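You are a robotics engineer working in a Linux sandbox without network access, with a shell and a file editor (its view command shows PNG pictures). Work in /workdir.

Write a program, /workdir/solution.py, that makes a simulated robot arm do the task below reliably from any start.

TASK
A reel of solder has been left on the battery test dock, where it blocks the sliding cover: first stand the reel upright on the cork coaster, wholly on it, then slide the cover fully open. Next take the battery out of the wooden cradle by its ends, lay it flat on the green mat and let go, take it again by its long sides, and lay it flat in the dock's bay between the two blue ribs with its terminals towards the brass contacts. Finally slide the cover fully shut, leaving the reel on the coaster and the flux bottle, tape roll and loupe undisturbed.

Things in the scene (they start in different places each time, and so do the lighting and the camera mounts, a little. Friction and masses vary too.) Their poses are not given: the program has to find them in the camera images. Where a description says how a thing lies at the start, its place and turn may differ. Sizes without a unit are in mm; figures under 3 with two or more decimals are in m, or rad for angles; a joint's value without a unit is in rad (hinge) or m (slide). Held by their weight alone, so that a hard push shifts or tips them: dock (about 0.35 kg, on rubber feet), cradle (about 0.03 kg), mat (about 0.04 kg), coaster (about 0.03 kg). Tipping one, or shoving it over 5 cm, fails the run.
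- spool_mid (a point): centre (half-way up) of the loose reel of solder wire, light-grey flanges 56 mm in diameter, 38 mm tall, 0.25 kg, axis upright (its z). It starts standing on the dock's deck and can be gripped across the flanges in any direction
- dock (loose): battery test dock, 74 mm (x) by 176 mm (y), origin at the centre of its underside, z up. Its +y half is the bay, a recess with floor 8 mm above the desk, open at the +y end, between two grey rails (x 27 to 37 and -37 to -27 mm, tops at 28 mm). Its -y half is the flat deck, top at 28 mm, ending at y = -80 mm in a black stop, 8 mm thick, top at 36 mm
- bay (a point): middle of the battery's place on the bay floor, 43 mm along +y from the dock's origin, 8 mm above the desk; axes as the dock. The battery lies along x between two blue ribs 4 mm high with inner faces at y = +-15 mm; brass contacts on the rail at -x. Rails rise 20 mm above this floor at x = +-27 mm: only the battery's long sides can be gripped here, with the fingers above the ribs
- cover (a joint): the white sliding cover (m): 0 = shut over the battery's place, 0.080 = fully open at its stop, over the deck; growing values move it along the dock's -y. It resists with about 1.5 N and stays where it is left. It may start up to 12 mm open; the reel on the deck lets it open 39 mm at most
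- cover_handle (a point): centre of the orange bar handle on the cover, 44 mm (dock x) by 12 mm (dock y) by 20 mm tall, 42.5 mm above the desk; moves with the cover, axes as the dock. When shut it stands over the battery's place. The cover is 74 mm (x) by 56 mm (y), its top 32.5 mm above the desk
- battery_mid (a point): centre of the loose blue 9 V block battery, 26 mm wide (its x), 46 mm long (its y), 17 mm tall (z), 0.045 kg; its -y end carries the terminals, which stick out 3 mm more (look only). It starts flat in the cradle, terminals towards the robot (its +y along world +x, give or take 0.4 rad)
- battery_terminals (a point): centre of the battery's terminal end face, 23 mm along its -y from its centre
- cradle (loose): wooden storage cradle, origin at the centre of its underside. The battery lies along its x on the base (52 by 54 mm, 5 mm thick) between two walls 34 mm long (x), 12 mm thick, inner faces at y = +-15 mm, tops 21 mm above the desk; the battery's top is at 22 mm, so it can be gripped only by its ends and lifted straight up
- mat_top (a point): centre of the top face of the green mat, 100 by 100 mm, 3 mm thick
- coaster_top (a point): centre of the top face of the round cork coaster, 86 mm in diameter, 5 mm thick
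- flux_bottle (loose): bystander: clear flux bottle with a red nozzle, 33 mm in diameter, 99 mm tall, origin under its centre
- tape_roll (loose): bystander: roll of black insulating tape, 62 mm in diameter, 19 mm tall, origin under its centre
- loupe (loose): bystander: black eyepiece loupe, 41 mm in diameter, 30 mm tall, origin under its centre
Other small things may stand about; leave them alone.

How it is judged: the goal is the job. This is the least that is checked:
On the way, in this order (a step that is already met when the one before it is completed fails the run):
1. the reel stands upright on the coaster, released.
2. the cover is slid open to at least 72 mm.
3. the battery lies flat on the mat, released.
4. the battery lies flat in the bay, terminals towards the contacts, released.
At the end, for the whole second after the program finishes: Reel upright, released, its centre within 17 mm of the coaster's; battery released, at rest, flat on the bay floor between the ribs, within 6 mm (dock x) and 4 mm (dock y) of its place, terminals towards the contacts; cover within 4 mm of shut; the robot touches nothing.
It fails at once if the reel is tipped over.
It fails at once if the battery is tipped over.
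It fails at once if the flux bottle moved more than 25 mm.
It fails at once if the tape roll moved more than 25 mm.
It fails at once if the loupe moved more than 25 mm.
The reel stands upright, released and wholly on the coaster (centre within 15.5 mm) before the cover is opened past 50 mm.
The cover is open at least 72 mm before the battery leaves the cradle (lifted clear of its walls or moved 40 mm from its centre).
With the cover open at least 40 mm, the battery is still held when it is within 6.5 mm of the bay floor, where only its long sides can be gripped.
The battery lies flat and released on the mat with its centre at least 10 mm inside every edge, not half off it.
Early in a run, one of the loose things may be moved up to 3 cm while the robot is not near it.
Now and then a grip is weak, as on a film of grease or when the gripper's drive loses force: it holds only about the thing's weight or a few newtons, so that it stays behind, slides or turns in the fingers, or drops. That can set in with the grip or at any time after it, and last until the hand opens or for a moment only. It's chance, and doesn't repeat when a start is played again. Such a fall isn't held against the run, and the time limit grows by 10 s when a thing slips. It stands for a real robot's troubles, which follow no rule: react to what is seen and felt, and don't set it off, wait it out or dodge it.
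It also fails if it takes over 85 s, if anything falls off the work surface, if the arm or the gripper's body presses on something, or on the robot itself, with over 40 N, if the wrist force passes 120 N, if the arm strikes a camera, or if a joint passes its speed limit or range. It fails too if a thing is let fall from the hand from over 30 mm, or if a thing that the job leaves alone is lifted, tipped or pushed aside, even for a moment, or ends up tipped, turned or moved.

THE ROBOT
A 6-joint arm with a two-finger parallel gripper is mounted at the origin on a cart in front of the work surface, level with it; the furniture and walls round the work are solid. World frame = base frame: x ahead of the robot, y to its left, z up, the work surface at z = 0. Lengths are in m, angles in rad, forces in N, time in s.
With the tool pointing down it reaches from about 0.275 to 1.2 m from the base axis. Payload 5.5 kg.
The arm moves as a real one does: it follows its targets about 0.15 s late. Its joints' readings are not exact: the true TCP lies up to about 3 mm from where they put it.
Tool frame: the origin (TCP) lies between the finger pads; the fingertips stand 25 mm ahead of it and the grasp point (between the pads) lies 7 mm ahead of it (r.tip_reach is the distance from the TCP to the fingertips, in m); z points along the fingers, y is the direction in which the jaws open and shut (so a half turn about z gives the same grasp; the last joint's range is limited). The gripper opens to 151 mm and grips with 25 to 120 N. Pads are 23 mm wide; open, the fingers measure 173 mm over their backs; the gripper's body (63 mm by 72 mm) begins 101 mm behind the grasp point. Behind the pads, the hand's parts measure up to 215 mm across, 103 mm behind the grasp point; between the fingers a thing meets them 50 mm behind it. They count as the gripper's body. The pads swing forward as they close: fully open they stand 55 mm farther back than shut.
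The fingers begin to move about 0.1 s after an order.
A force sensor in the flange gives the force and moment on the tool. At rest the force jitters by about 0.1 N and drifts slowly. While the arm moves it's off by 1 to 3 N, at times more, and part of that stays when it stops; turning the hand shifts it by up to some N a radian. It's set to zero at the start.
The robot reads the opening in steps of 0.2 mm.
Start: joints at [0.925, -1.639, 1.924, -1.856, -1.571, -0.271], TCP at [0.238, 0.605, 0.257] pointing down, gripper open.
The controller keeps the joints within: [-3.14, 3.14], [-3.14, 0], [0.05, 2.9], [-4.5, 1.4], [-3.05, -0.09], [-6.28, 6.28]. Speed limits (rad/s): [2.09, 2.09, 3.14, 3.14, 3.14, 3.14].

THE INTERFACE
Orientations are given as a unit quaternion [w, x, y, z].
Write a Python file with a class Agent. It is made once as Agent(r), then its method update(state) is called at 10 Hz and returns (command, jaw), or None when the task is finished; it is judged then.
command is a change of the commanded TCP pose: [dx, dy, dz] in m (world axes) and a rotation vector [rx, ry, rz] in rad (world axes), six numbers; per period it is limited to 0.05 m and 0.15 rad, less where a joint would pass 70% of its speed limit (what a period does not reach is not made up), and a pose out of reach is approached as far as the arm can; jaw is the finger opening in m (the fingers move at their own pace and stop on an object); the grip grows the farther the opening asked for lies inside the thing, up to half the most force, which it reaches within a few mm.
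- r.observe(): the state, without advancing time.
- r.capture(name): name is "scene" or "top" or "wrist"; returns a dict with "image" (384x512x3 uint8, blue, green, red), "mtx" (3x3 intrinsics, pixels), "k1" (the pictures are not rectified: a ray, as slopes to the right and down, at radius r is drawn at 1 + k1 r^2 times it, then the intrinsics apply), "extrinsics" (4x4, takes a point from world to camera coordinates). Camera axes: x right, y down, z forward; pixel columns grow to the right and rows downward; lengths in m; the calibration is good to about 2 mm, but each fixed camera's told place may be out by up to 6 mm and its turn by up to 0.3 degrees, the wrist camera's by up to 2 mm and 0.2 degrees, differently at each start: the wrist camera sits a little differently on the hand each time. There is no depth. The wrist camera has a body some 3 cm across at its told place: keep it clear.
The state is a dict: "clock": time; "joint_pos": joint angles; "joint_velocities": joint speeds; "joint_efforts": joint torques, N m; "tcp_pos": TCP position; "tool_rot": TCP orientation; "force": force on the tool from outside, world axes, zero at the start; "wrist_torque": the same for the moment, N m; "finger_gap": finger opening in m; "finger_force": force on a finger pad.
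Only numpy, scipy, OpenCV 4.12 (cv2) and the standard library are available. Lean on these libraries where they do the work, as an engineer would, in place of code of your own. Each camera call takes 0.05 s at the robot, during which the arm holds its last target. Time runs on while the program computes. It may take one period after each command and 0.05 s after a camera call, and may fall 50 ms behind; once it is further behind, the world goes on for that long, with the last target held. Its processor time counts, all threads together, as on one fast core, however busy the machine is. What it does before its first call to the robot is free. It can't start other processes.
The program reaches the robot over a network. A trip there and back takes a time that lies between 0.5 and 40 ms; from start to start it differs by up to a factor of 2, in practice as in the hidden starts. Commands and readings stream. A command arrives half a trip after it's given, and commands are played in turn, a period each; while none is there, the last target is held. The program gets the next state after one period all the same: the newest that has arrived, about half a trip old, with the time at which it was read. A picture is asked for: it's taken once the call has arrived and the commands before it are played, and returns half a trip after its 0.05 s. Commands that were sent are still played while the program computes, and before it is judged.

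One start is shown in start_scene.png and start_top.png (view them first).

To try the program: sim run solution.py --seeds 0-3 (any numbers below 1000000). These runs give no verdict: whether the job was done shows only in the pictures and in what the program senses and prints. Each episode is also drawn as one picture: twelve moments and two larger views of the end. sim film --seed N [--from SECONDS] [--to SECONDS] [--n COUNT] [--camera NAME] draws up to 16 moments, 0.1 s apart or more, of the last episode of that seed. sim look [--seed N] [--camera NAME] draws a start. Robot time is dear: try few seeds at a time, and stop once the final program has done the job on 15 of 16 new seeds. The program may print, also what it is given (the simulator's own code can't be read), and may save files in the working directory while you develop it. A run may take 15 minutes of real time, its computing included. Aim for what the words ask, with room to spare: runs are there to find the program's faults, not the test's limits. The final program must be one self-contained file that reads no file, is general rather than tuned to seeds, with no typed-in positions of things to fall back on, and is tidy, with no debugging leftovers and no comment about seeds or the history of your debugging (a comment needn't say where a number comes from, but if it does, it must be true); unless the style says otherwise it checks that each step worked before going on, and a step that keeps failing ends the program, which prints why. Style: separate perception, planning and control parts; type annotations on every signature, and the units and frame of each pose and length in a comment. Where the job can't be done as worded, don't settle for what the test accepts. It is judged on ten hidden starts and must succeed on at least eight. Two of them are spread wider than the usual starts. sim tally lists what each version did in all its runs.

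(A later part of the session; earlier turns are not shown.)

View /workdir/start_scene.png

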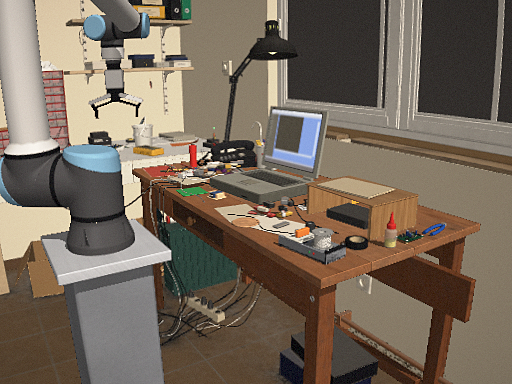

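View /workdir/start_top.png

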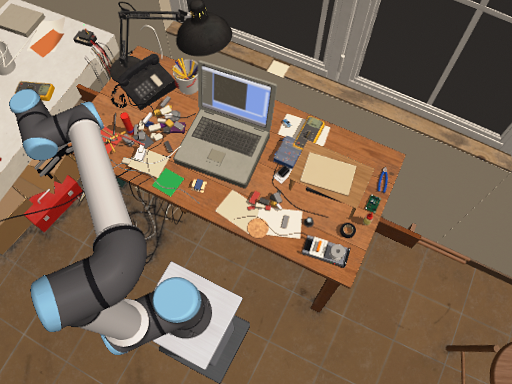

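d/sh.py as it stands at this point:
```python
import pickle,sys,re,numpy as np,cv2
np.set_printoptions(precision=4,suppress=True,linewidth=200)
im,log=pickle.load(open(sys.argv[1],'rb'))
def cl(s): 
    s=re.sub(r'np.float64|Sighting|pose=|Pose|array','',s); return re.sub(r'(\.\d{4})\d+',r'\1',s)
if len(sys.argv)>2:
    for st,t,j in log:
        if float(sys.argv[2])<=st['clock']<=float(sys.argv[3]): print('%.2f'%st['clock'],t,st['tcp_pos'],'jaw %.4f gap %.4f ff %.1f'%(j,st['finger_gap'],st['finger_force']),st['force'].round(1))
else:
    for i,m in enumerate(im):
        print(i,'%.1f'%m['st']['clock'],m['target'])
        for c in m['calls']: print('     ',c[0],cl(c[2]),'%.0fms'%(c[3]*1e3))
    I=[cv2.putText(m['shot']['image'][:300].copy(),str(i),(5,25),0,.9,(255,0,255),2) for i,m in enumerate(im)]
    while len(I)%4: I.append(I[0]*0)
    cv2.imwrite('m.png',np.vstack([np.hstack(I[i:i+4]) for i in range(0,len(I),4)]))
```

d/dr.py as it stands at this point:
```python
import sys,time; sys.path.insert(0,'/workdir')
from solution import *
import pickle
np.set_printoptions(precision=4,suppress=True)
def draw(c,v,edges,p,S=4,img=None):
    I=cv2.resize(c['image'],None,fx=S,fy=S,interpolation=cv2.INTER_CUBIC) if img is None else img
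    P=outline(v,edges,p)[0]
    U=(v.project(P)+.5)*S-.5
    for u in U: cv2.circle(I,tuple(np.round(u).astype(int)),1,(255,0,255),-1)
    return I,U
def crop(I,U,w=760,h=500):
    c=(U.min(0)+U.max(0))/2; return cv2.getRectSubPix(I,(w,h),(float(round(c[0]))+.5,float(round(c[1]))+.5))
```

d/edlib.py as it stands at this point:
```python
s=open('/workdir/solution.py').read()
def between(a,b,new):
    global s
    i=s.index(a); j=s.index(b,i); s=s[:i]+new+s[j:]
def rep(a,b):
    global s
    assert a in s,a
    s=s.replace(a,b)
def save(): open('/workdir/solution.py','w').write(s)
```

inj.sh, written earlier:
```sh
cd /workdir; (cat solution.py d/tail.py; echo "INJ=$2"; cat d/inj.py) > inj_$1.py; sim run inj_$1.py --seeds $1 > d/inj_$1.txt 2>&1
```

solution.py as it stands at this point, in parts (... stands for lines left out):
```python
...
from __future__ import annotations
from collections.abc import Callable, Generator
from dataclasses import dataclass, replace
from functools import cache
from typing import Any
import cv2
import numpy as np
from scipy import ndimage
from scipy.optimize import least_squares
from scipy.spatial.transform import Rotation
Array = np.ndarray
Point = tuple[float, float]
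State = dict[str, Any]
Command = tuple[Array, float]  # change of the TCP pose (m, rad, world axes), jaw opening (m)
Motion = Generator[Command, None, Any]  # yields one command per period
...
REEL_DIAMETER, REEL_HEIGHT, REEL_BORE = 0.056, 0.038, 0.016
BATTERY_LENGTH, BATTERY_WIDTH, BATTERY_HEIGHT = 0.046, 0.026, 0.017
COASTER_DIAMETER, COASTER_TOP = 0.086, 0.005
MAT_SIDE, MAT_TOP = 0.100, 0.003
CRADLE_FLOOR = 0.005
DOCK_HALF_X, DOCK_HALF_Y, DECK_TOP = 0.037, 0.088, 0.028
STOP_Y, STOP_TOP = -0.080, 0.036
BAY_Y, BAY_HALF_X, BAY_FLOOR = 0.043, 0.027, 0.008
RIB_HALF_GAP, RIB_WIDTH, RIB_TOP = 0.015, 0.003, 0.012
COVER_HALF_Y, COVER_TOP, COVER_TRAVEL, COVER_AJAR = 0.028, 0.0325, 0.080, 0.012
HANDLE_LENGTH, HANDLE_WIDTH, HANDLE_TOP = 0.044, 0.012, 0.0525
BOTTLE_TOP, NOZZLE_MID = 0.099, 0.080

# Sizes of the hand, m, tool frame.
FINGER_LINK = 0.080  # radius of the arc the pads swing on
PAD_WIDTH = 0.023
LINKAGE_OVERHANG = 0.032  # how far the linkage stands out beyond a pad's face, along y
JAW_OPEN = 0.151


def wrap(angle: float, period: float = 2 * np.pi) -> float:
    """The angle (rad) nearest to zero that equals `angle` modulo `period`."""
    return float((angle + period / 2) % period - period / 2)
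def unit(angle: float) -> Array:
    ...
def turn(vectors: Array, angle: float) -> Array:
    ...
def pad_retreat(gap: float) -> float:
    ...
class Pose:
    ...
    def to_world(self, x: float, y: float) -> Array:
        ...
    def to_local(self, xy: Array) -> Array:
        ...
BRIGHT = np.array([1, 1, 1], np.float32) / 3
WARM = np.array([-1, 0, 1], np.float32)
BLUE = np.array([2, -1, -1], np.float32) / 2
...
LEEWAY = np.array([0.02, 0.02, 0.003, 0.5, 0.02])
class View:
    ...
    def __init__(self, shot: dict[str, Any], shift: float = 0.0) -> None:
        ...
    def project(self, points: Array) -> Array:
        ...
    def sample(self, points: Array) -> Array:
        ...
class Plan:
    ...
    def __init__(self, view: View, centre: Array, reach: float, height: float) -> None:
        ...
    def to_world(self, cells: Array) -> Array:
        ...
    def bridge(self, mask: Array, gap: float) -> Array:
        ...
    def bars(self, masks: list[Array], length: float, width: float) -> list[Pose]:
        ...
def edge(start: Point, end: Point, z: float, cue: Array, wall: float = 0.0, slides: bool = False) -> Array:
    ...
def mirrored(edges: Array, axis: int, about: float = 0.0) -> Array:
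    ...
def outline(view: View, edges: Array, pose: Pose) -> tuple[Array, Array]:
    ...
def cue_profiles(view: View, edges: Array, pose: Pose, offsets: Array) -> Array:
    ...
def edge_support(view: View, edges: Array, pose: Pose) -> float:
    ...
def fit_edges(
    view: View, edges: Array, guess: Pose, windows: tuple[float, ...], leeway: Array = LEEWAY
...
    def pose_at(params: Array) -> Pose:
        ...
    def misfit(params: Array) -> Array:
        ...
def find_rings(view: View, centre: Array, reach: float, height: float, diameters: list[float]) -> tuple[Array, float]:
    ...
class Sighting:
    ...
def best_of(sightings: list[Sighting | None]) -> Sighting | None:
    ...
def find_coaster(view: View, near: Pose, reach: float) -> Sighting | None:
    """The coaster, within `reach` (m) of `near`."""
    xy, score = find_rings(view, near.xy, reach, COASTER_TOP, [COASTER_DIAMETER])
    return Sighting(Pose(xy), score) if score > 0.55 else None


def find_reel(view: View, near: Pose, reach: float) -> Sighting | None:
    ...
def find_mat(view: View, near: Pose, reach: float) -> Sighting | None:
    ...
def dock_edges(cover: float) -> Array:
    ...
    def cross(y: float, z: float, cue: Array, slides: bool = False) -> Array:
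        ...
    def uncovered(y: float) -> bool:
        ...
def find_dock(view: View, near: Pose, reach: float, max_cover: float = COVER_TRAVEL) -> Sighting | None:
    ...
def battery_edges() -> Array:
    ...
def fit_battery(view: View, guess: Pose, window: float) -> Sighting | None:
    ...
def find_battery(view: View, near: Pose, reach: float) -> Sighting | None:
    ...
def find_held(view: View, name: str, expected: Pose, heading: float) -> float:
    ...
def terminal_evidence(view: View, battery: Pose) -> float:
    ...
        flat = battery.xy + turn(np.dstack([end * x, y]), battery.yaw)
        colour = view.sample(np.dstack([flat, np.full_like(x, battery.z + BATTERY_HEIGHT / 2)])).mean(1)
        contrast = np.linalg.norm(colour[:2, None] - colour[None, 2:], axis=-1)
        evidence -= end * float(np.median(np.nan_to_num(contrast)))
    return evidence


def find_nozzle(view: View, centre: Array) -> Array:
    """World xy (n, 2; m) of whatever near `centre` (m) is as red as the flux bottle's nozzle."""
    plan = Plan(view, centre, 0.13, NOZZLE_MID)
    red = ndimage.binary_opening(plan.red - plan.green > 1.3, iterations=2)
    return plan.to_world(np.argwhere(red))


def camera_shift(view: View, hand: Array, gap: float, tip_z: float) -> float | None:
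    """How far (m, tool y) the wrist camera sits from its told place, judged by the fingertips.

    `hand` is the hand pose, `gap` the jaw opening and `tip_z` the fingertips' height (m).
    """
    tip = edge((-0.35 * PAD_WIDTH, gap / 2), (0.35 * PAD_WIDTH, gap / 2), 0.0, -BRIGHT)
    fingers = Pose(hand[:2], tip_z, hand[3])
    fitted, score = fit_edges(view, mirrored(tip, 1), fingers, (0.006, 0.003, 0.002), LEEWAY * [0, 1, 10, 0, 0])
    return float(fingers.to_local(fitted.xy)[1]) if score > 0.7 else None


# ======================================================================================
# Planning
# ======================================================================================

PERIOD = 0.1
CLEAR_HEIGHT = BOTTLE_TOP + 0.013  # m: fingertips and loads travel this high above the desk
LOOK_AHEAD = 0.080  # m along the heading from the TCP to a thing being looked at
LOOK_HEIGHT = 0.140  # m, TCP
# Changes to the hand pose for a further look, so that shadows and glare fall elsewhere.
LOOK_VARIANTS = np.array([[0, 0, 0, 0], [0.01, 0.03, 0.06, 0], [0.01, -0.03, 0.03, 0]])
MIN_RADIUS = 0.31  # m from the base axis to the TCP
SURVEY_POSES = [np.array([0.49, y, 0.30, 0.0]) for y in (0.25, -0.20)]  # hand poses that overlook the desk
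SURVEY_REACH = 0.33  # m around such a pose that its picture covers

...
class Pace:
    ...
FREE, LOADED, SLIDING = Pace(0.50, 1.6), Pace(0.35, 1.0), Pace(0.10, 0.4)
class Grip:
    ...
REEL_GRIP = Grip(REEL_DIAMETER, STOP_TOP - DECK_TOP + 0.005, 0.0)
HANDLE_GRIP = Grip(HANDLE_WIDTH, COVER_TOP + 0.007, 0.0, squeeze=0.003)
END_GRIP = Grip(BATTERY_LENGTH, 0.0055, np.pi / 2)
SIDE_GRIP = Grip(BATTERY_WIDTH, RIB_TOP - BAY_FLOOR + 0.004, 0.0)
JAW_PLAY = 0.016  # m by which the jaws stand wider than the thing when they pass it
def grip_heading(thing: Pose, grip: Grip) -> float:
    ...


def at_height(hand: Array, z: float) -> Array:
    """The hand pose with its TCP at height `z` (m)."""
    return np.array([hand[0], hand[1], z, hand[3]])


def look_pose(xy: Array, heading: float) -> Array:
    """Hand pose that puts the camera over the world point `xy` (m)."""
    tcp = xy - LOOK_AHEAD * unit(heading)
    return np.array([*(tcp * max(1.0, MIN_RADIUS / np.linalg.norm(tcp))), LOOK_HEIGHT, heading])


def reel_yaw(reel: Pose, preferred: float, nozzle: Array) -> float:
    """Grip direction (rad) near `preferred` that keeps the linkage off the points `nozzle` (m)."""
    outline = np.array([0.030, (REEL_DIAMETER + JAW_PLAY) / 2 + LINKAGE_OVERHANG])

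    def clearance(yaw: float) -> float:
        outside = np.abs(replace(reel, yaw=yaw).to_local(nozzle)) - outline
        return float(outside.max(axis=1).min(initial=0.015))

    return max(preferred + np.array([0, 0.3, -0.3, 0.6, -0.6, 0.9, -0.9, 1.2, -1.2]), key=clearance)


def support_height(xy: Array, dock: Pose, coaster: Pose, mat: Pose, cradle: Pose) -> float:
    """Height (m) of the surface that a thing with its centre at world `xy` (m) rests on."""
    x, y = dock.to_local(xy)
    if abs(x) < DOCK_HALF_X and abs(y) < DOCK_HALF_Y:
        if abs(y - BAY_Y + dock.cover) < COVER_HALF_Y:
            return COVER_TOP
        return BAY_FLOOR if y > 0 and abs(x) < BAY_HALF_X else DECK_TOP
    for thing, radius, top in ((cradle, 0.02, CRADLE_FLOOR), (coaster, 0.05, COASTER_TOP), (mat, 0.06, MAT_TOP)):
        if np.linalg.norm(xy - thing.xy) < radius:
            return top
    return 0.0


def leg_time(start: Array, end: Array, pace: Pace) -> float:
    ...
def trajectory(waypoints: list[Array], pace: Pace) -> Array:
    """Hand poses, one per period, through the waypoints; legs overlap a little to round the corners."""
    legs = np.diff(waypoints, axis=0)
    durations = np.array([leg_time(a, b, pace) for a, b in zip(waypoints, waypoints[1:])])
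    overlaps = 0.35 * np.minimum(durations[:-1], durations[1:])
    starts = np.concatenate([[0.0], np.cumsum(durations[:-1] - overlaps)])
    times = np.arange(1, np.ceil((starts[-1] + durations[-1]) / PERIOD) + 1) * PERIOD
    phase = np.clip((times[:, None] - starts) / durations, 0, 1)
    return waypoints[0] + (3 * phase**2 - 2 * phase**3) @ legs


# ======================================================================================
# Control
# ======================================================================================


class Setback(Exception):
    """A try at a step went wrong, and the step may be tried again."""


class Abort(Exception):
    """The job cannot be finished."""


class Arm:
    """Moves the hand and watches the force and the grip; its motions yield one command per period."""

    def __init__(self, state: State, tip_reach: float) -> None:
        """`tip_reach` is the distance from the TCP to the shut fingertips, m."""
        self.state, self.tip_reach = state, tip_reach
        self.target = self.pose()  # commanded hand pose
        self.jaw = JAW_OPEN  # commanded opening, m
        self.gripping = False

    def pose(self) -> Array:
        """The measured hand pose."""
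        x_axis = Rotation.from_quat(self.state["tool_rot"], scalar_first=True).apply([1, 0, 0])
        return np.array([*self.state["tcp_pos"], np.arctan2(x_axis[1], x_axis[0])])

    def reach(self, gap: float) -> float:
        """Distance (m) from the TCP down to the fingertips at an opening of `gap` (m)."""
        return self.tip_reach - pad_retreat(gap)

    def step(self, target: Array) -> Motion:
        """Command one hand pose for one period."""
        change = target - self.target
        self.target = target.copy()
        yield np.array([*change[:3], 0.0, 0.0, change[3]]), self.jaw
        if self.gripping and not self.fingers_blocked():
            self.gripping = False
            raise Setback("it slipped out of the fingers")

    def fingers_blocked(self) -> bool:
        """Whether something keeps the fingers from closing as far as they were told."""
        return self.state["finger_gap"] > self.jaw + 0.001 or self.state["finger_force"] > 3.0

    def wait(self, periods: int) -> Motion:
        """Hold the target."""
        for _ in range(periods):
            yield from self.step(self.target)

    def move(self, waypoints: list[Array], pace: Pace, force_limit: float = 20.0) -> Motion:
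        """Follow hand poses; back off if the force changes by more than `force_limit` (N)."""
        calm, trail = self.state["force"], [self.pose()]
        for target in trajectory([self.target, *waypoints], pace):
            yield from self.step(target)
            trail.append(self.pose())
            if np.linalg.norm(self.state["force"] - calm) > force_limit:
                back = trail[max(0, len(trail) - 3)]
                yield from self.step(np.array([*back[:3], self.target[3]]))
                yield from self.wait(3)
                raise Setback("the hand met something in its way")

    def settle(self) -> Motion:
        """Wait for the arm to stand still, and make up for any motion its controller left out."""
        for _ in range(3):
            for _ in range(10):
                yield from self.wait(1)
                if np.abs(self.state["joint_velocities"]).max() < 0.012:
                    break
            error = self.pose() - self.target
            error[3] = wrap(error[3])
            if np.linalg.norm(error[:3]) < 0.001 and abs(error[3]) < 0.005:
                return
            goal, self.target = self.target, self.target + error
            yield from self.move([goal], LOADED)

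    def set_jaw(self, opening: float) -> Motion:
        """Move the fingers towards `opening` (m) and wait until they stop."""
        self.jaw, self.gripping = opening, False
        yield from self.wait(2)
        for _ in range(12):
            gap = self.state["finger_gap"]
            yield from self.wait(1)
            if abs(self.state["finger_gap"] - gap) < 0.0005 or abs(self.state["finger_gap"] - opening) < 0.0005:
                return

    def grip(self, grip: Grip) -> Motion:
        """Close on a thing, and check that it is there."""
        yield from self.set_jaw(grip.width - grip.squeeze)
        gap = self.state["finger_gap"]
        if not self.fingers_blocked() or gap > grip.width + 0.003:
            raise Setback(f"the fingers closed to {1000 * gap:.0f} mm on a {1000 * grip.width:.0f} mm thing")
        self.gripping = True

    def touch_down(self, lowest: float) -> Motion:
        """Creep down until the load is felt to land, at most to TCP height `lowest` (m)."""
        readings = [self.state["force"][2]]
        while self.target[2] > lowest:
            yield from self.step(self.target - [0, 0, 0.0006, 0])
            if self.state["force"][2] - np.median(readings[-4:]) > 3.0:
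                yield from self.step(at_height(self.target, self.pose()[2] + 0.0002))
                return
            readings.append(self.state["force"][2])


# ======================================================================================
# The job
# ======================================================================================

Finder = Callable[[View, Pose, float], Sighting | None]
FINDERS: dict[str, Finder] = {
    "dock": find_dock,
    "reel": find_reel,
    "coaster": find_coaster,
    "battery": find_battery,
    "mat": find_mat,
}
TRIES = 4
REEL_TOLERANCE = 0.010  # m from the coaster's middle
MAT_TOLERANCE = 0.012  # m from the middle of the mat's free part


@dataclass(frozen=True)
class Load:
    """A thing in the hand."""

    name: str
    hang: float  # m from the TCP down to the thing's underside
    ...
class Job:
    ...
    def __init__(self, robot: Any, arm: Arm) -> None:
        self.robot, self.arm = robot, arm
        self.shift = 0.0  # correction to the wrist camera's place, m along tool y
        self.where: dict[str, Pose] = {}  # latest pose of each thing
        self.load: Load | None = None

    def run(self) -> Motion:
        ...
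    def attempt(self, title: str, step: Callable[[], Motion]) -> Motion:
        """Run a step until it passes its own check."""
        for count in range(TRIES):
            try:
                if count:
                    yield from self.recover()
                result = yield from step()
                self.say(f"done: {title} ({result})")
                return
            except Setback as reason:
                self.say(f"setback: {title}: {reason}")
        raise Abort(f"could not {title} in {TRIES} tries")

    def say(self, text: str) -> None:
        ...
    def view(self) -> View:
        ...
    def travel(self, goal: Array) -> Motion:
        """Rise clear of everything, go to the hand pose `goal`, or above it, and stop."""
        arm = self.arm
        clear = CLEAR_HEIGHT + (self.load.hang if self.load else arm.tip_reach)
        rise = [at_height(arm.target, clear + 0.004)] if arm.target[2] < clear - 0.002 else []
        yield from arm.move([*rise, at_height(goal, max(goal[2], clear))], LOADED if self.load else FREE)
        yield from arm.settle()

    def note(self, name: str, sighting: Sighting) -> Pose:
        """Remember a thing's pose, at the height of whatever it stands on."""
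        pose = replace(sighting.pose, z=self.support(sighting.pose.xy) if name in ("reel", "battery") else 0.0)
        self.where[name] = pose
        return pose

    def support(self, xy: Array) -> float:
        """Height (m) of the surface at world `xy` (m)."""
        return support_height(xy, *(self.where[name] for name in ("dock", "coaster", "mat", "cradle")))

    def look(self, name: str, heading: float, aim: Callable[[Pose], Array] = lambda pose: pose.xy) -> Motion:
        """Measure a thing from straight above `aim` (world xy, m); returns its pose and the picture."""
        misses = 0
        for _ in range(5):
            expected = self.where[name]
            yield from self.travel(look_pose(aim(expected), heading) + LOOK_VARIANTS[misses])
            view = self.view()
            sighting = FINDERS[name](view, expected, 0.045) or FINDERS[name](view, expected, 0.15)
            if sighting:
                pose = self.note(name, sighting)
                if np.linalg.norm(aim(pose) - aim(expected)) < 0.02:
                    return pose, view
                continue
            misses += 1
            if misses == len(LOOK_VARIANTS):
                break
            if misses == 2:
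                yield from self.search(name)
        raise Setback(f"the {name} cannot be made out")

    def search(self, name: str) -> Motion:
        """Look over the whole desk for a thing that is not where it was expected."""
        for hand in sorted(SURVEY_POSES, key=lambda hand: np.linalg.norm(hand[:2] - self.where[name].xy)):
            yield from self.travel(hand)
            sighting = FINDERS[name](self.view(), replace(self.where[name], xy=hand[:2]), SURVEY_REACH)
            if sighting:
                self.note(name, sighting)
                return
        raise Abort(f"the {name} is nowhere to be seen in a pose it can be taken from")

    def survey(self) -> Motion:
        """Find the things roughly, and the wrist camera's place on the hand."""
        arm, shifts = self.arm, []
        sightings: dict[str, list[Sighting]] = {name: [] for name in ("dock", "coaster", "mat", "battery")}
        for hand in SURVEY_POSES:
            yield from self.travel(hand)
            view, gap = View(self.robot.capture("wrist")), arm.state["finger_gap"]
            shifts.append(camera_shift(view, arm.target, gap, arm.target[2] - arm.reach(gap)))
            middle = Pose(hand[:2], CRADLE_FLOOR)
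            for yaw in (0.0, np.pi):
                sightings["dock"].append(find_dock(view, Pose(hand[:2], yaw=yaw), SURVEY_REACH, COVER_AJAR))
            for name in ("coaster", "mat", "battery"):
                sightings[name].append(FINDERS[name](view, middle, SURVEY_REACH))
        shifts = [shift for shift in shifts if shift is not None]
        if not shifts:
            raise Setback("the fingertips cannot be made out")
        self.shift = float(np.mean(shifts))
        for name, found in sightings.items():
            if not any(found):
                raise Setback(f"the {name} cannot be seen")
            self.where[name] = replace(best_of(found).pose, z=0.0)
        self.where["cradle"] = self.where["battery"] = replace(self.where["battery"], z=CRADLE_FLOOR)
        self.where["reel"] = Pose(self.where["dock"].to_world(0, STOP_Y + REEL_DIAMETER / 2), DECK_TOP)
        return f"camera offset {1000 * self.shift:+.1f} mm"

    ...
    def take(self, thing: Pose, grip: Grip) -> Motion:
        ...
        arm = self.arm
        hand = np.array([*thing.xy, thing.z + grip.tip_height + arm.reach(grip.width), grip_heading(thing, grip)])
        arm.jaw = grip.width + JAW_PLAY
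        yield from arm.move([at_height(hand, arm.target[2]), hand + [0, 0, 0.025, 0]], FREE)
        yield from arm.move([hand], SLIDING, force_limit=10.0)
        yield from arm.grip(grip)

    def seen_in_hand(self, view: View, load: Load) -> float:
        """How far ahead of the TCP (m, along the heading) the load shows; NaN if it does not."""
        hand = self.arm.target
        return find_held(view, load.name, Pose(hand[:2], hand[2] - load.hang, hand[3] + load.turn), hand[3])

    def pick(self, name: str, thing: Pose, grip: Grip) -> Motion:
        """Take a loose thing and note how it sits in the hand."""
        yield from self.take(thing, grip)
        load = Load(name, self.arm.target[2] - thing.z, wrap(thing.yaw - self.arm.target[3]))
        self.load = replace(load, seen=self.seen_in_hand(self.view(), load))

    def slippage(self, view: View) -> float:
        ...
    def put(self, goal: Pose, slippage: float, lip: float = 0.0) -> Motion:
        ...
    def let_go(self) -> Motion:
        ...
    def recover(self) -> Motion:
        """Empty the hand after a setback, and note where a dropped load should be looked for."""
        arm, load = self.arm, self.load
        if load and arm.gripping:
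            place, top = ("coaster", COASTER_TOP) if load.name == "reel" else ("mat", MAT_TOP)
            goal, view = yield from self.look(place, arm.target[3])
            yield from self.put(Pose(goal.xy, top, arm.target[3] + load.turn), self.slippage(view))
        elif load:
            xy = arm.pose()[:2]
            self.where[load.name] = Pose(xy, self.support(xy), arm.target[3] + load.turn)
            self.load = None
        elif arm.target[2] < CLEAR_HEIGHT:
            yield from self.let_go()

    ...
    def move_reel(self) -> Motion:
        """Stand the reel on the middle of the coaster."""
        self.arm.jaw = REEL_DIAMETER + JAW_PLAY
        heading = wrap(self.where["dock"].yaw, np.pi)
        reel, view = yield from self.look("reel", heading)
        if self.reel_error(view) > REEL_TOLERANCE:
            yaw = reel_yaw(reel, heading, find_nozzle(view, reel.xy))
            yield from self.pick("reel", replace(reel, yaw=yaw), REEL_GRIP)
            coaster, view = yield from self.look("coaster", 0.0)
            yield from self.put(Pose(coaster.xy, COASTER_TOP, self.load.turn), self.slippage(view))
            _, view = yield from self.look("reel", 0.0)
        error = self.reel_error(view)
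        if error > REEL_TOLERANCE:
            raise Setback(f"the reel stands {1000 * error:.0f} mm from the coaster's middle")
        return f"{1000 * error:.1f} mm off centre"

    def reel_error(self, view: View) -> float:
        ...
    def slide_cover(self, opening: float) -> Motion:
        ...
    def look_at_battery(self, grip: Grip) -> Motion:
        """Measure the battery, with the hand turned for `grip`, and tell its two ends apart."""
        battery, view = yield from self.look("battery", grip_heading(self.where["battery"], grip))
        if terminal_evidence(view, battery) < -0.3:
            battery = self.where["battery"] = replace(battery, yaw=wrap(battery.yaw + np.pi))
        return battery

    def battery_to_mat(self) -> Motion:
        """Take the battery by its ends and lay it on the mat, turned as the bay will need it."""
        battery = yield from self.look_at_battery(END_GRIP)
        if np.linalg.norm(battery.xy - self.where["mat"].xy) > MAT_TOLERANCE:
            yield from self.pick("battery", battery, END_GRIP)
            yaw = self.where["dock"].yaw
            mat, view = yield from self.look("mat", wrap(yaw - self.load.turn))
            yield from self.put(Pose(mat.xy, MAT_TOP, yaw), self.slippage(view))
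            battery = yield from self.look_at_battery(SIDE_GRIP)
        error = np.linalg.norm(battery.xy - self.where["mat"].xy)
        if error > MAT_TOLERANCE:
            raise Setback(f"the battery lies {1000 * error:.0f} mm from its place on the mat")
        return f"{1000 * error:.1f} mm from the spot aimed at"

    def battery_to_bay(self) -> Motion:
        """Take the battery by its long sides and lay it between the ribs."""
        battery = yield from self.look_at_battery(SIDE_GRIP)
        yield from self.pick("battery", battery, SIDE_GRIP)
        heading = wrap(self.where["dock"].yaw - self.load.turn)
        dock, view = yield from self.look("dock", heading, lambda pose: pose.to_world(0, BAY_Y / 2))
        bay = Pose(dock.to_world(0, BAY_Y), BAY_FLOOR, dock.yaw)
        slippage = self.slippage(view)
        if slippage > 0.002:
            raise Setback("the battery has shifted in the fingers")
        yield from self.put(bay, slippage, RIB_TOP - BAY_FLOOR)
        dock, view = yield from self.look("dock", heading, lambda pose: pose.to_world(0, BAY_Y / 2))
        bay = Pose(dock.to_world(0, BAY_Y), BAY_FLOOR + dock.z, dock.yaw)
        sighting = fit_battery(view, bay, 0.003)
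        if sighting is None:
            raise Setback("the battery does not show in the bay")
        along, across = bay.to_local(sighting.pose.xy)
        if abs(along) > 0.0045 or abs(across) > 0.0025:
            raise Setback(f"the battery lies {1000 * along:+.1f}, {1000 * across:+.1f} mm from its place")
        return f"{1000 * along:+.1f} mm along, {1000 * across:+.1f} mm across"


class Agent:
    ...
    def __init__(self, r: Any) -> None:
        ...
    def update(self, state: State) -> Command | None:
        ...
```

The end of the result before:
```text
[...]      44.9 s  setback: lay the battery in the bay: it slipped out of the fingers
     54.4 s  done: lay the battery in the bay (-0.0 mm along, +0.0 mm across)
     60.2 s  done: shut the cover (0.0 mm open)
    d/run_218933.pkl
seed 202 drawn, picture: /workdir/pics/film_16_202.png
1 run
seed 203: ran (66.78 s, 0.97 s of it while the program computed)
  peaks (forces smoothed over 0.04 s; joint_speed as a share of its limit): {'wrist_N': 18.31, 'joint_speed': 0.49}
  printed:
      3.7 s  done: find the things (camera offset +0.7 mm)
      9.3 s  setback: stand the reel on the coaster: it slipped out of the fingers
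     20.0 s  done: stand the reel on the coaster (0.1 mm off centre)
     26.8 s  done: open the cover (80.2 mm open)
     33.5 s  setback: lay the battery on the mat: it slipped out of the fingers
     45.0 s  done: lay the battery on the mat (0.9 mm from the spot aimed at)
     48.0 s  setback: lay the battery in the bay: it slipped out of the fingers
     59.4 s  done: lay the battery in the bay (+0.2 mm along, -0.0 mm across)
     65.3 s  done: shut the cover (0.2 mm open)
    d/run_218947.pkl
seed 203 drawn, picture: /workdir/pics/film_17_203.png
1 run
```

```bash
cd /workdir/d; python3 sh.py run_218840.pkl | tail -22; python3 sh.py run_218840.pkl 9.3 10.6;  python3 sh.py run_218933.pkl 43 45.5; python3 - <<'E'
from dr import *
I=[]
for f,ts in (('run_218840.pkl',(10,11.5,13)),('run_218933.pkl',(26,44,45.2)),('run_218947.pkl',(9.4,33.6,48.1))):
    im,log=pickle.load(open(f,'rb'))
    for t in ts: m=next(m for m in im if m['st']['clock']>t); I.append(m['shot']['image']); print(m['st']['clock'],[(c[0],c[2][:150]) for c in m['calls']][-2:])
cv2.imwrite('m.png',np.vstack([np.hstack(I[i:i+3]) for i in (0,3,6)]))
E
sim film --seed 201 --from 9.6 --to 10.7 --n 12 --camera scene; sim tally | tail -4
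```

View /workdir/d/m.png

```text
      find_battery ((xy=([0.4848, 0.1229]), z=(0.005), yaw=(0.1051), cover=(0.0)), score=0.9655) 44ms
1 3.9 [ 0.49 -0.2   0.3   0.  ]
      camera_shift 0.0012 20ms
      find_coaster ((xy=([0.4111, 0.0228]), z=0.0, yaw=0.0, cover=0.0), score=0.8489) 84ms
      find_mat None 16ms
      fit_battery ((xy=([0.4864, 0.1233]), z=(0.005), yaw=(0.1366), cover=(0.0)), score=0.6724) 24ms
      find_battery ((xy=([0.4864, 0.1233]), z=(0.005), yaw=(0.1366), cover=(0.0)), score=0.6724) 40ms
2 5.5 [ 0.4453 -0.3559  0.14   -0.1235]
      find_reel ((xy=([ 0.5258, -0.3509]), z=0.028, yaw=0.0, cover=0.0), score=0.7230) 8ms
3 7.6 [ 0.5258 -0.3509  0.0609 -0.1235]
      find_reel ((xy=([ 0.5256 , -0.3512]), z=(0.0280), yaw=(-0.1235), cover=0.0), score=0.7738) 16ms
      find_held -0.0001 16ms
4 10.8 [ 0.3092  0.0227  0.14   -0.1235]
      find_reel None 4ms
      find_reel None 44ms
5 11.8 [ 0.3192  0.0527  0.2    -0.1235]
      find_reel None 4ms
      find_reel None 24ms
6 13.2 [ 0.49 -0.2   0.3   0.  ]
      find_reel None 87ms
7 15.0 [0.49 0.25 0.3  0.  ]
      find_reel None 32ms
9.37 [ 0.3749 -0.0369  0.1455 -0.0177] [ 0.4118 -0.1121  0.1468] jaw 0.0470 gap 0.0533 ff 63.1 [ 2.4 -1.5 -0.7]
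9.47 [ 0.3649 -0.016   0.1453 -0.0106] [ 0.3979 -0.0831  0.1465] jaw 0.0470 gap 0.0575 ff 0.0 [ 2.7 -1.6 -0.5]
9.57 [ 0.3571  0.0002  0.1451 -0.0052] [ 0.3851 -0.0565  0.1461] jaw 0.0470 gap 0.0575 ff 0.0 [ 1.5 -1.3  1.9]
9.67 [ 0.352   0.011   0.145  -0.0015] [ 0.3738 -0.0331  0.1458] jaw 0.0470 gap 0.0575 ff 0.0 [ 0.4  0.3 -1. ]
9.77 [ 0.3498  0.0154  0.1449 -0.    ] [ 0.3643 -0.0136  0.1455] jaw 0.0470 gap 0.0575 ff 0.0 [-0.5 -1.2  0.7]
9.87 [0.3498 0.0155 0.1449 0.    ] [0.357  0.0011 0.1452] jaw 0.0470 gap 0.0486 ff 0.0 [ 2.9 -0.8  0.7]
9.97 [ 0.3433  0.0167  0.1441 -0.0198] [0.3525 0.0102 0.145 ] jaw 0.0720 gap 0.0471 ff 0.0 [ 2.5 -0.6  1.1]
10.07 [ 0.3291  0.0192  0.1424 -0.063 ] [0.3504 0.0141 0.145 ] jaw 0.0720 gap 0.0471 ff 0.0 [ 3.5 -0.9  0.1]
10.17 [ 0.315   0.0216  0.1407 -0.1057] [0.347  0.0156 0.1447] jaw 0.0720 gap 0.0560 ff 0.0 [ 4.2 -1.3  0.2]
10.27 [ 0.3092  0.0227  0.14   -0.1235] [0.3381 0.0174 0.1437] jaw 0.0720 gap 0.0712 ff 0.0 [ 2.4 -0.7  0.6]
10.37 [ 0.3092  0.0227  0.14   -0.1235] [0.3255 0.0197 0.1422] jaw 0.0720 gap 0.0720 ff 0.0 [ 1.1 -2.1  0.2]
10.47 [ 0.3092  0.0227  0.14   -0.1235] [0.3155 0.0215 0.1409] jaw 0.0720 gap 0.0720 ff 0.0 [ 1.5 -0.3 -0.1]
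10.57 [ 0.3092  0.0227  0.14   -0.1235] [0.3109 0.0223 0.1403] jaw 0.0720 gap 0.0720 ff 0.0 [ 2.6 -0.9  0.2]
43.05 [ 0.4252 -0.0304  0.146   0.1165] [0.4286 0.0602 0.1468] jaw 0.0170 gap 0.0217 ff 61.1 [ 3.1  0.5 -0.5]
43.15 [ 0.4243 -0.0653  0.1457  0.1166] [0.4278 0.0276 0.1465] jaw 0.0170 gap 0.0217 ff 61.1 [ 3.6 -1.5 -1.7]
43.25 [ 0.4233 -0.0996  0.1454  0.1167] [ 0.427  -0.0064  0.1462] jaw 0.0170 gap 0.0217 ff 61.1 [ 1.   0.5 -3.1]
43.35 [ 0.4224 -0.1325  0.1451  0.1169] [ 0.4261 -0.0409  0.1459] jaw 0.0170 gap 0.0217 ff 61.1 [ 2.9 -1.5 -0.2]
43.45 [ 0.4215 -0.1633  0.1448  0.117 ] [ 0.4251 -0.0753  0.1456] jaw 0.0170 gap 0.0217 ff 61.1 [ 2.5 -1.5 -0.9]
43.55 [ 0.4207 -0.1913  0.1446  0.1171] [ 0.4241 -0.1089  0.1453] jaw 0.0170 gap 0.0217 ff 61.1 [ 2.4 -0.7 -0.4]
43.65 [ 0.42   -0.2157  0.1444  0.1171] [ 0.4231 -0.141   0.1451] jaw 0.0170 gap 0.0217 ff 61.1 [ 2.6 -0.3 -1.2]
43.75 [ 0.4195 -0.2358  0.1442  0.1172] [ 0.4221 -0.1707  0.1448] jaw 0.0170 gap 0.0217 ff 61.1 [ 1.1 -1.4 -1. ]
43.85 [ 0.419  -0.2509  0.144   0.1173] [ 0.4212 -0.1974  0.1446] jaw 0.0170 gap 0.0217 ff 61.1 [ 2.1 -0.8  0.3]
43.95 [ 0.4188 -0.2602  0.144   0.1173] [ 0.4203 -0.2204  0.1444] jaw 0.0170 gap 0.0217 ff 61.1 [ 2.4 -1.5 -0. ]
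44.05 [ 0.4187 -0.263   0.1439  0.1173] [ 0.4196 -0.2388  0.1442] jaw 0.0170 gap 0.0217 ff 61.1 [ 2.4 -1.5 -1.2]
44.15 [ 0.4187 -0.263   0.1439  0.1173] [ 0.4191 -0.252   0.144 ] jaw 0.0170 gap 0.0217 ff 61.1 [ 2.7 -1.5 -0.4]
44.25 [ 0.4187 -0.263   0.1439  0.1173] [ 0.4188 -0.2593  0.1439] jaw 0.0170 gap 0.0217 ff 61.1 [ 2.3 -2.  -1. ]
44.35 [ 0.4187 -0.263   0.1439  0.1173] [ 0.4187 -0.2621  0.1439] jaw 0.0170 gap 0.0274 ff 0.0 [ 2.5 -1.2 -0.5]
44.45 [ 0.4182 -0.2596  0.1439  0.1173] [ 0.4187 -0.2628  0.1439] jaw 0.0170 gap 0.0274 ff 0.0 [ 2.7 -1.1 -0.7]
44.72 [ 0.4167 -0.2497  0.1439  0.1173] [ 0.4187 -0.2629  0.1439] jaw 0.0170 gap 0.0274 ff 0.0 [ 2.7 -1.2 -0.5]
44.82 [ 0.4145 -0.234   0.1439  0.1173] [ 0.4184 -0.2611  0.1439] jaw 0.0170 gap 0.0274 ff 0.0 [ 2.9 -1.6 -0.1]
44.92 [ 0.4079 -0.2366  0.1436  0.1173] [ 0.4176 -0.255   0.144 ] jaw 0.0170 gap 0.0179 ff 0.0 [ 2.7 -2.4 -0.3]
45.02 [ 0.3919 -0.243   0.1428  0.1173] [ 0.4158 -0.2439  0.144 ] jaw 0.0170 gap 0.0169 ff 0.0 [3.7 0.2 0.2]
45.12 [ 0.3717 -0.251   0.1417  0.1173] [ 0.4113 -0.2382  0.1438] jaw 0.0170 gap 0.0169 ff 0.0 [5.4 1.2 0.7]
45.22 [ 0.3527 -0.2586  0.1408  0.1173] [ 0.4008 -0.2403  0.1433] jaw 0.0170 gap 0.0169 ff 0.0 [4.3 0.5 0.4]
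45.32 [ 0.3402 -0.2635  0.1401  0.1173] [ 0.3844 -0.2464  0.1425] jaw 0.0170 gap 0.0169 ff 0.0 [ 3.1  0.1 -0.9]
45.42 [ 0.3381 -0.2644  0.14    0.1173] [ 0.366  -0.2537  0.1416] jaw 0.0170 gap 0.0169 ff 0.0 [ 2.9 -0.7 -1. ]
10.7667 [('find_reel', 'None'), ('find_reel', 'None')]
11.75 [('find_reel', 'None'), ('find_reel', 'None')]
13.2333 [('find_reel', 'None')]
27.0917 [('find_battery', 'Sighting(pose=Pose(xy=array([0.429718 , 0.3782232]), z=np.float64(0.005), yaw=np.float64(0.012508979945299547), cover=np.float64(0.0)), score=1.0)'), ('terminal_evidence', '0.37541963905096054')]
44.45 [('find_dock', 'Sighting(pose=Pose(xy=array([ 0.50062239, -0.27489715]), z=np.float64(0.0003955366662175445), yaw=np.float64(0.1173485156886122), cover=np.float64(0.0'), ('find_held', 'nan')]
45.8167 [('find_battery', 'Sighting(pose=Pose(xy=array([ 0.41860389, -0.2542156 ]), z=np.float64(0.0), yaw=np.float64(0.18178951947946428), cover=np.float64(0.0)), score=1.0)'), ('terminal_evidence', '0.6675223931670189')]
10.1833 [('find_reel', 'Sighting(pose=Pose(xy=array([ 0.41079707, -0.14041209]), z=0.0, yaw=np.float64(-0.0623646105496382), cover=0.0), score=0.8092526197433472)')]
34.4333 [('fit_battery', 'Sighting(pose=Pose(xy=array([0.44527275, 0.11477161]), z=np.float64(0.005), yaw=np.float64(0.1750334780862527), cover=np.float64(0.0)), score=1.0)'), ('find_battery', 'Sighting(pose=Pose(xy=array([0.44527275, 0.11477161]), z=np.float64(0.005), yaw=np.float64(0.1750334780862527), cover=np.float64(0.0)), score=1.0)')]
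49.2167 [('find_battery', 'Sighting(pose=Pose(xy=array([0.4549439 , 0.16134031]), z=np.float64(0.003), yaw=np.float64(-0.1650438227385181), cover=np.float64(0.0)), score=1.0)'), ('terminal_evidence', '0.9019657857716084')]
picture: /workdir/d/pics/part_0_201.png
version 7, inj_201.py: 1 runs, on seeds 201; peak wrist force 11 N, highest fall 747 mm, largest shift of a thing to be left alone 0 mm
version 8, inj_202.py: 1 runs, on seeds 202; peak wrist force 17 N, highest fall 76 mm, largest shift of a thing to be left alone 0 mm
version 9, inj_203.py: 1 runs, on seeds 203; peak wrist force 18 N, highest fall 88 mm, largest shift of a thing to be left alone 0 mm
The program as it stands hasn't run.
```

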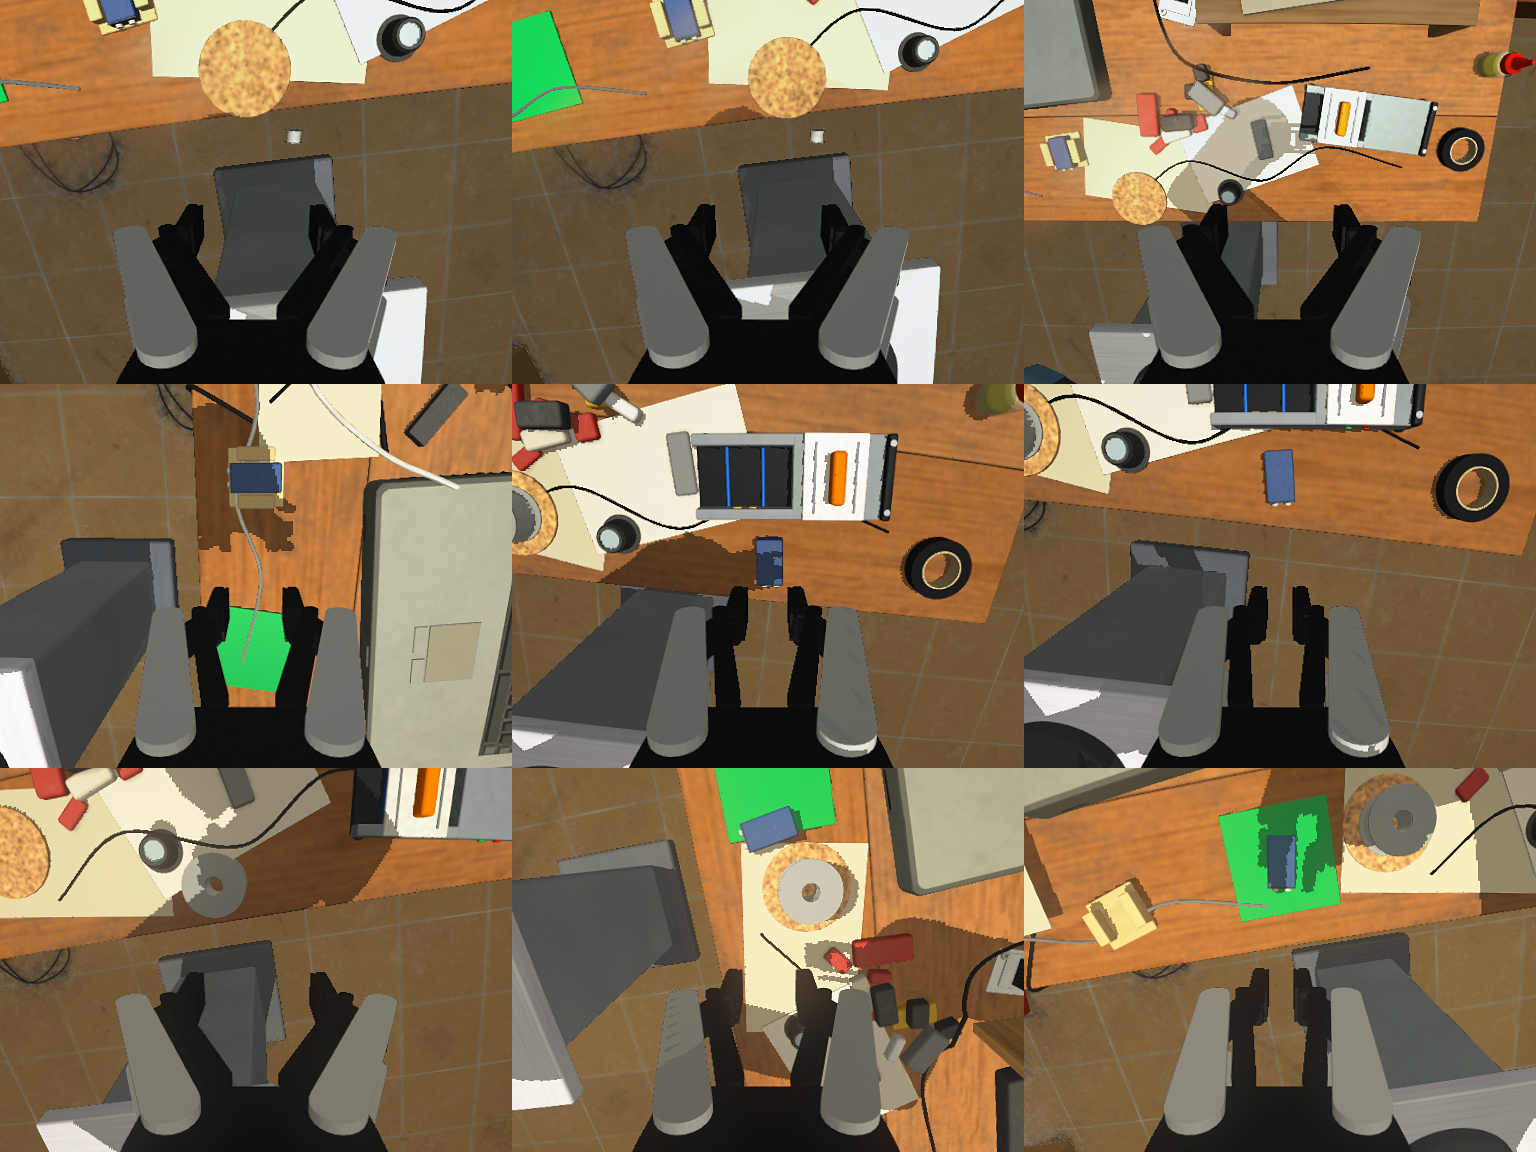

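```bash
cd /workdir/d; rm -rf pics; cat > ed6.py <<'E'
from edlib import *
rep("score) if score > 0.55 else None","score) if score > 0.45 else None")
between("def find_nozzle(","def camera_shift",'''def find_nozzle(view: View, centre: Array) -> Array:
    """World xy (n, 2; m) of whatever near `centre` (m) is as red as the flux bottle's nozzle."""
    plan = Plan(view, centre, 0.13, NOZZLE_MID)
    red = ndimage.binary_opening(plan.red - plan.green > 1.3, iterations=2)
    return plan.to_world(np.argwhere(red))


def find_black_things(view: View, centre: Array) -> Array:
    """World xy (n, 2; m) of whatever near `centre` (m) is as black as the loupe and the tape roll."""
    plan = Plan(view, centre, 0.07, LOUPE_TOP / 2)
    black = ndimage.binary_opening(plan.colour.max(-1) < np.log(60), iterations=3)
    return plan.to_world(np.argwhere(black))


''')
rep("BOTTLE_TOP, NOZZLE_MID = 0.099, 0.080","BOTTLE_TOP, NOZZLE_MID, LOUPE_TOP = 0.099, 0.080, 0.030")
rep("PAD_WIDTH = 0.023\n","PAD_WIDTH, FINGER_THICKNESS = 0.023, 0.011\n")
rep("LINKAGE_OVERHANG = 0.032  # how far the linkage stands out beyond a pad's face, along y","LINKAGE_HALF_X, LINKAGE_OVERHANG = 0.030, 0.032  # its reach along x, and along y beyond a pad's face")
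between("def reel_yaw(","def support_height",'''def reel_yaw(reel: Pose, preferred: float, tall: Array, low: Array) -> float:
    """Grip direction (rad) near `preferred` that keeps the hand off obstacles.

    `tall` ones could meet the linkage and `low` ones the fingers; both are world xy (n, 2; m).
    """
    face = (REEL_DIAMETER + JAW_PLAY) / 2
    hazards = (tall, [LINKAGE_HALF_X, face + LINKAGE_OVERHANG]), (low, [PAD_WIDTH / 2, face + FINGER_THICKNESS])

    def clearance(yaw: float) -> float:
        hand = replace(reel, yaw=yaw)
        return min((np.abs(hand.to_local(points)) - half).max(axis=1).min(initial=0.015) for points, half in hazards)

    return max(preferred + 0.3 * np.array([0, 1, -1, 2, -2, 3, -3, 4, -4, 5, -5]), key=clearance)


def dock_footprint(dock: Pose) -> Array:
    """World xy (n, 2; m) of a grid of points that covers the dock."""
    grid = np.mgrid[-DOCK_HALF_X:DOCK_HALF_X:9j, -DOCK_HALF_Y:DOCK_HALF_Y:19j].reshape(2, -1).T
    return dock.xy + turn(grid, dock.yaw)


''')
rep("LOOK_AHEAD = 0.080  # m along the heading from the TCP to a thing being looked at\n","""# Distances (m) along the heading from the TCP to a thing being looked at. With a load, the hand
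# stays over the place it is bound for, where a fall does least harm, and peeks past it.
LOOK_AHEAD, PEEK_AHEAD = 0.080, 0.025
""")
between("def look_pose","    return np.array([*(tcp",'''def look_pose(xy: Array, heading: float, ahead: float) -> Array:
    """Hand pose that has the world point `xy` (m) `ahead` (m) of the TCP, in the camera's view."""
    tcp = xy - ahead * unit(heading)
''')
rep('''    def touch_down(self, lowest: float) -> Motion:
        """Creep down until the load is felt to land, at most to TCP height `lowest` (m)."""''','''    def touch_down(self, lowest: float) -> Motion:
        """Creep down until contact is felt, at most to TCP height `lowest` (m); returns whether it was."""''')
rep('''0.0002))
                return
            readings.append(self.state["force"][2])
''','''0.0002))
                return True
            readings.append(self.state["force"][2])
        return False
''')
rep("        self.load: Load | None = None\n","        self.load: Load | None = None\n        self.fallen_from: Pose | None = None  # where a load that got away had been picked up\n")
rep("    hang: float  # m from the TCP","    origin: Pose  # where it was picked up\n    hang: float  # m from the TCP")
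between("    def note(","    def search(",'''    def note(self, name: str, sighting: Sighting) -> Pose:
        """Remember a thing's pose; its height changes only if it fell."""
        fell = self.fallen_from is not None and name in ("reel", "battery")
        self.where[name] = replace(sighting.pose, z=self.support(sighting.pose.xy) if fell else self.where[name].z)
        return self.where[name]

    def support(self, xy: Array) -> float:
        """Height (m) of the surface at world `xy` (m)."""
        where = self.where
        return support_height(xy, where["dock"], where["coaster"], where["mat"], where.get("cradle", where["battery"]))

    def look(self, name: str, heading: float, ahead: float = LOOK_AHEAD, across: float = 0.0) -> Motion:
        """Measure a thing from above; returns its pose and the picture.

        The point `across` (m) its yaw direction from its centre is kept `ahead` (m) of the TCP.
        """
        misses = 0
        for _ in range(5):
            expected = self.where[name]
            yield from self.travel(look_pose(expected.to_world(0, across), heading, ahead) + LOOK_VARIANTS[misses])
            view = self.view()
            sighting = FINDERS[name](view, expected, 0.045) or FINDERS[name](view, expected, 0.15)
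            if sighting:
                pose = self.note(name, sighting)
                if np.linalg.norm(pose.xy - expected.xy) < 0.02:
                    return pose, view
                continue
            misses += 1
            if misses == len(LOOK_VARIANTS):
                break
            if misses == 2:
                yield from self.search(name)
        raise Setback(f"the {name} cannot be made out")

''')
between("    def take(","    def seen_in_hand",'''    def take(self, thing: Pose, grip: Grip, feel: bool = False) -> Motion:
        """Come down over a thing and close the fingers on it; `feel` the way if it may lie anywhere."""
        arm = self.arm
        hand = np.array([*thing.xy, thing.z + grip.tip_height + arm.reach(grip.width), grip_heading(thing, grip)])
        arm.jaw = grip.width + JAW_PLAY
        yield from arm.move([at_height(hand, arm.target[2]), hand + [0, 0, 0.025, 0]], FREE)
        if feel:
            yield from arm.settle()
            if (yield from arm.touch_down(hand[2])):
                yield from arm.move([arm.target + [0, 0, 0.004, 0]], SLIDING, force_limit=np.inf)
        else:
            yield from arm.move([hand], SLIDING, force_limit=10.0)
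        yield from arm.grip(grip)

''')
rep('''        yield from self.take(thing, grip)
        load = Load(name, self''','''        strayed = self.fallen_from is not None and np.linalg.norm(thing.xy - self.fallen_from.xy) > 0.008
        yield from self.take(thing, grip, feel=strayed)
        self.fallen_from = None
        load = Load(name, thing, self''')
rep("goal, view = yield from self.look(place, arm.target[3])","goal, view = yield from self.look(place, arm.target[3], PEEK_AHEAD)")
rep("""arm.target[3] + load.turn)
            self.load = None""","""arm.target[3] + load.turn)
            self.load, self.fallen_from = None, load.origin""")
rep('''                result = yield from step()
''','''                result = yield from step()
                self.fallen_from = None
''')
rep('''        self.where["cradle"] = self.where["battery"] = replace''','''        self.where["battery"] = replace''')
between("        heading = wrap(self.where[\"dock\"].yaw, np.pi)\n","            yield from self.put(Pose(coaster",'''        reel, view = yield from self.look("reel", wrap(self.where["dock"].yaw, np.pi))
        if self.reel_error(view) > REEL_TOLERANCE:
            seen = find_dock(view, self.where["dock"], 0.045)
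            dock = self.note("dock", seen) if seen else self.where["dock"]
            low = np.vstack([find_black_things(view, reel.xy), dock_footprint(dock)])
            yaw = reel_yaw(reel, dock.yaw, find_nozzle(view, reel.xy), low if reel.z < DECK_TOP else low[:0])
            yield from self.pick("reel", replace(reel, yaw=yaw), REEL_GRIP)
            coaster, view = yield from self.look("coaster", 0.0, PEEK_AHEAD)
''')
rep('''END_GRIP)
        if np.linalg.norm(battery.xy''','''END_GRIP)
        self.where.setdefault("cradle", battery)
        if np.linalg.norm(battery.xy''')
rep('self.look("mat", wrap(yaw - self.load.turn))','self.look("mat", wrap(yaw - self.load.turn), PEEK_AHEAD)')
i=s.index('self.look("dock", heading, lambda pose: pose.to_world(0, BAY_Y / 2))')
s=s.replace('self.look("dock", heading, lambda pose: pose.to_world(0, BAY_Y / 2))','self.look("dock", heading, ahead=0.0, across=BAY_Y)',1)
rep('self.look("dock", heading, lambda pose: pose.to_world(0, BAY_Y / 2))','self.look("dock", heading, across=BAY_Y / 2)')
rep("TRIES = 4","TRIES = 5")
save()
E
python3 ed6.py; cd ..; sed -i 's/return c\[0\], (s.arm.jaw+0.0105 if st\[.clock.\]-s.t<s.d+.4 else c\[1\])/return c[0], (s.arm.jaw+0.0105 if st["clock"]-s.t<s.d+.2 else c[1])/' d/inj.py
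sh inj.sh 201 "{47:1.6,17:3.3}" & sh inj.sh 204 "{47:0.7,37:1.0}" & sh inj.sh 205 "{17:2.2}" & wait; cat d/inj_201.txt d/inj_204.txt d/inj_205.txt
```

```text
seed 201: ran (81.67 s, 0.83 s of it while the program computed)
  peaks (forces smoothed over 0.04 s; joint_speed as a share of its limit): {'wrist_N': 24.0, 'joint_speed': 0.5}
  printed:
      3.8 s  done: find the things (camera offset +1.2 mm)
      9.8 s  setback: stand the reel on the coaster: it slipped out of the fingers
     24.2 s  done: stand the reel on the coaster (0.3 mm off centre)
     30.9 s  done: open the cover (79.9 mm open)
     42.9 s  done: lay the battery on the mat (0.7 mm from the spot aimed at)
     49.5 s  setback: lay the battery in the bay: it slipped out of the fingers
     57.3 s  setback: lay the battery in the bay: the fingers closed to 17 mm on a 26 mm thing
     65.0 s  setback: lay the battery in the bay: the fingers closed to 17 mm on a 26 mm thing
     72.7 s  setback: lay the battery in the bay: the fingers closed to 17 mm on a 26 mm thing
     80.3 s  setback: lay the battery in the bay: the fingers closed to 17 mm on a 26 mm thing
     80.3 s  stopped: could not lay the battery in the bay in 5 tries
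    d/run_219242.pkl
seed 201 drawn, picture: /workdir/pics/film_21_201.png
1 run
seed 204: ran (14.79 s, 0.33 s of it while the program computed)
  peaks (forces smoothed over 0.04 s; joint_speed as a share of its limit): {'wrist_N': 12.35, 'joint_speed': 0.49}
  printed:
      3.6 s  done: find the things (camera offset +1.5 mm)
      8.5 s  setback: stand the reel on the coaster: it slipped out of the fingers
     13.4 s  stopped: the reel is nowhere to be seen in a pose it can be taken from
    d/run_219148.pkl
seed 204 drawn, picture: /workdir/pics/film_19_204.png
1 run
seed 205: ran (61.68 s, 0.96 s of it while the program computed)
  peaks (forces smoothed over 0.04 s; joint_speed as a share of its limit): {'wrist_N': 17.4, 'joint_speed': 0.54}
  printed:
      3.8 s  done: find the things (camera offset +2.0 mm)
     14.7 s  done: stand the reel on the coaster (0.7 mm off centre)
     21.3 s  done: open the cover (80.1 mm open)
     34.6 s  done: lay the battery on the mat (1.8 mm from the spot aimed at)
     39.9 s  setback: lay the battery in the bay: it slipped out of the fingers
     54.1 s  done: lay the battery in the bay (+0.1 mm along, -0.2 mm across)
     60.0 s  done: shut the cover (0.2 mm open)
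    d/run_219221.pkl
seed 205 drawn, picture: /workdir/pics/film_20_205.png
1 run
```

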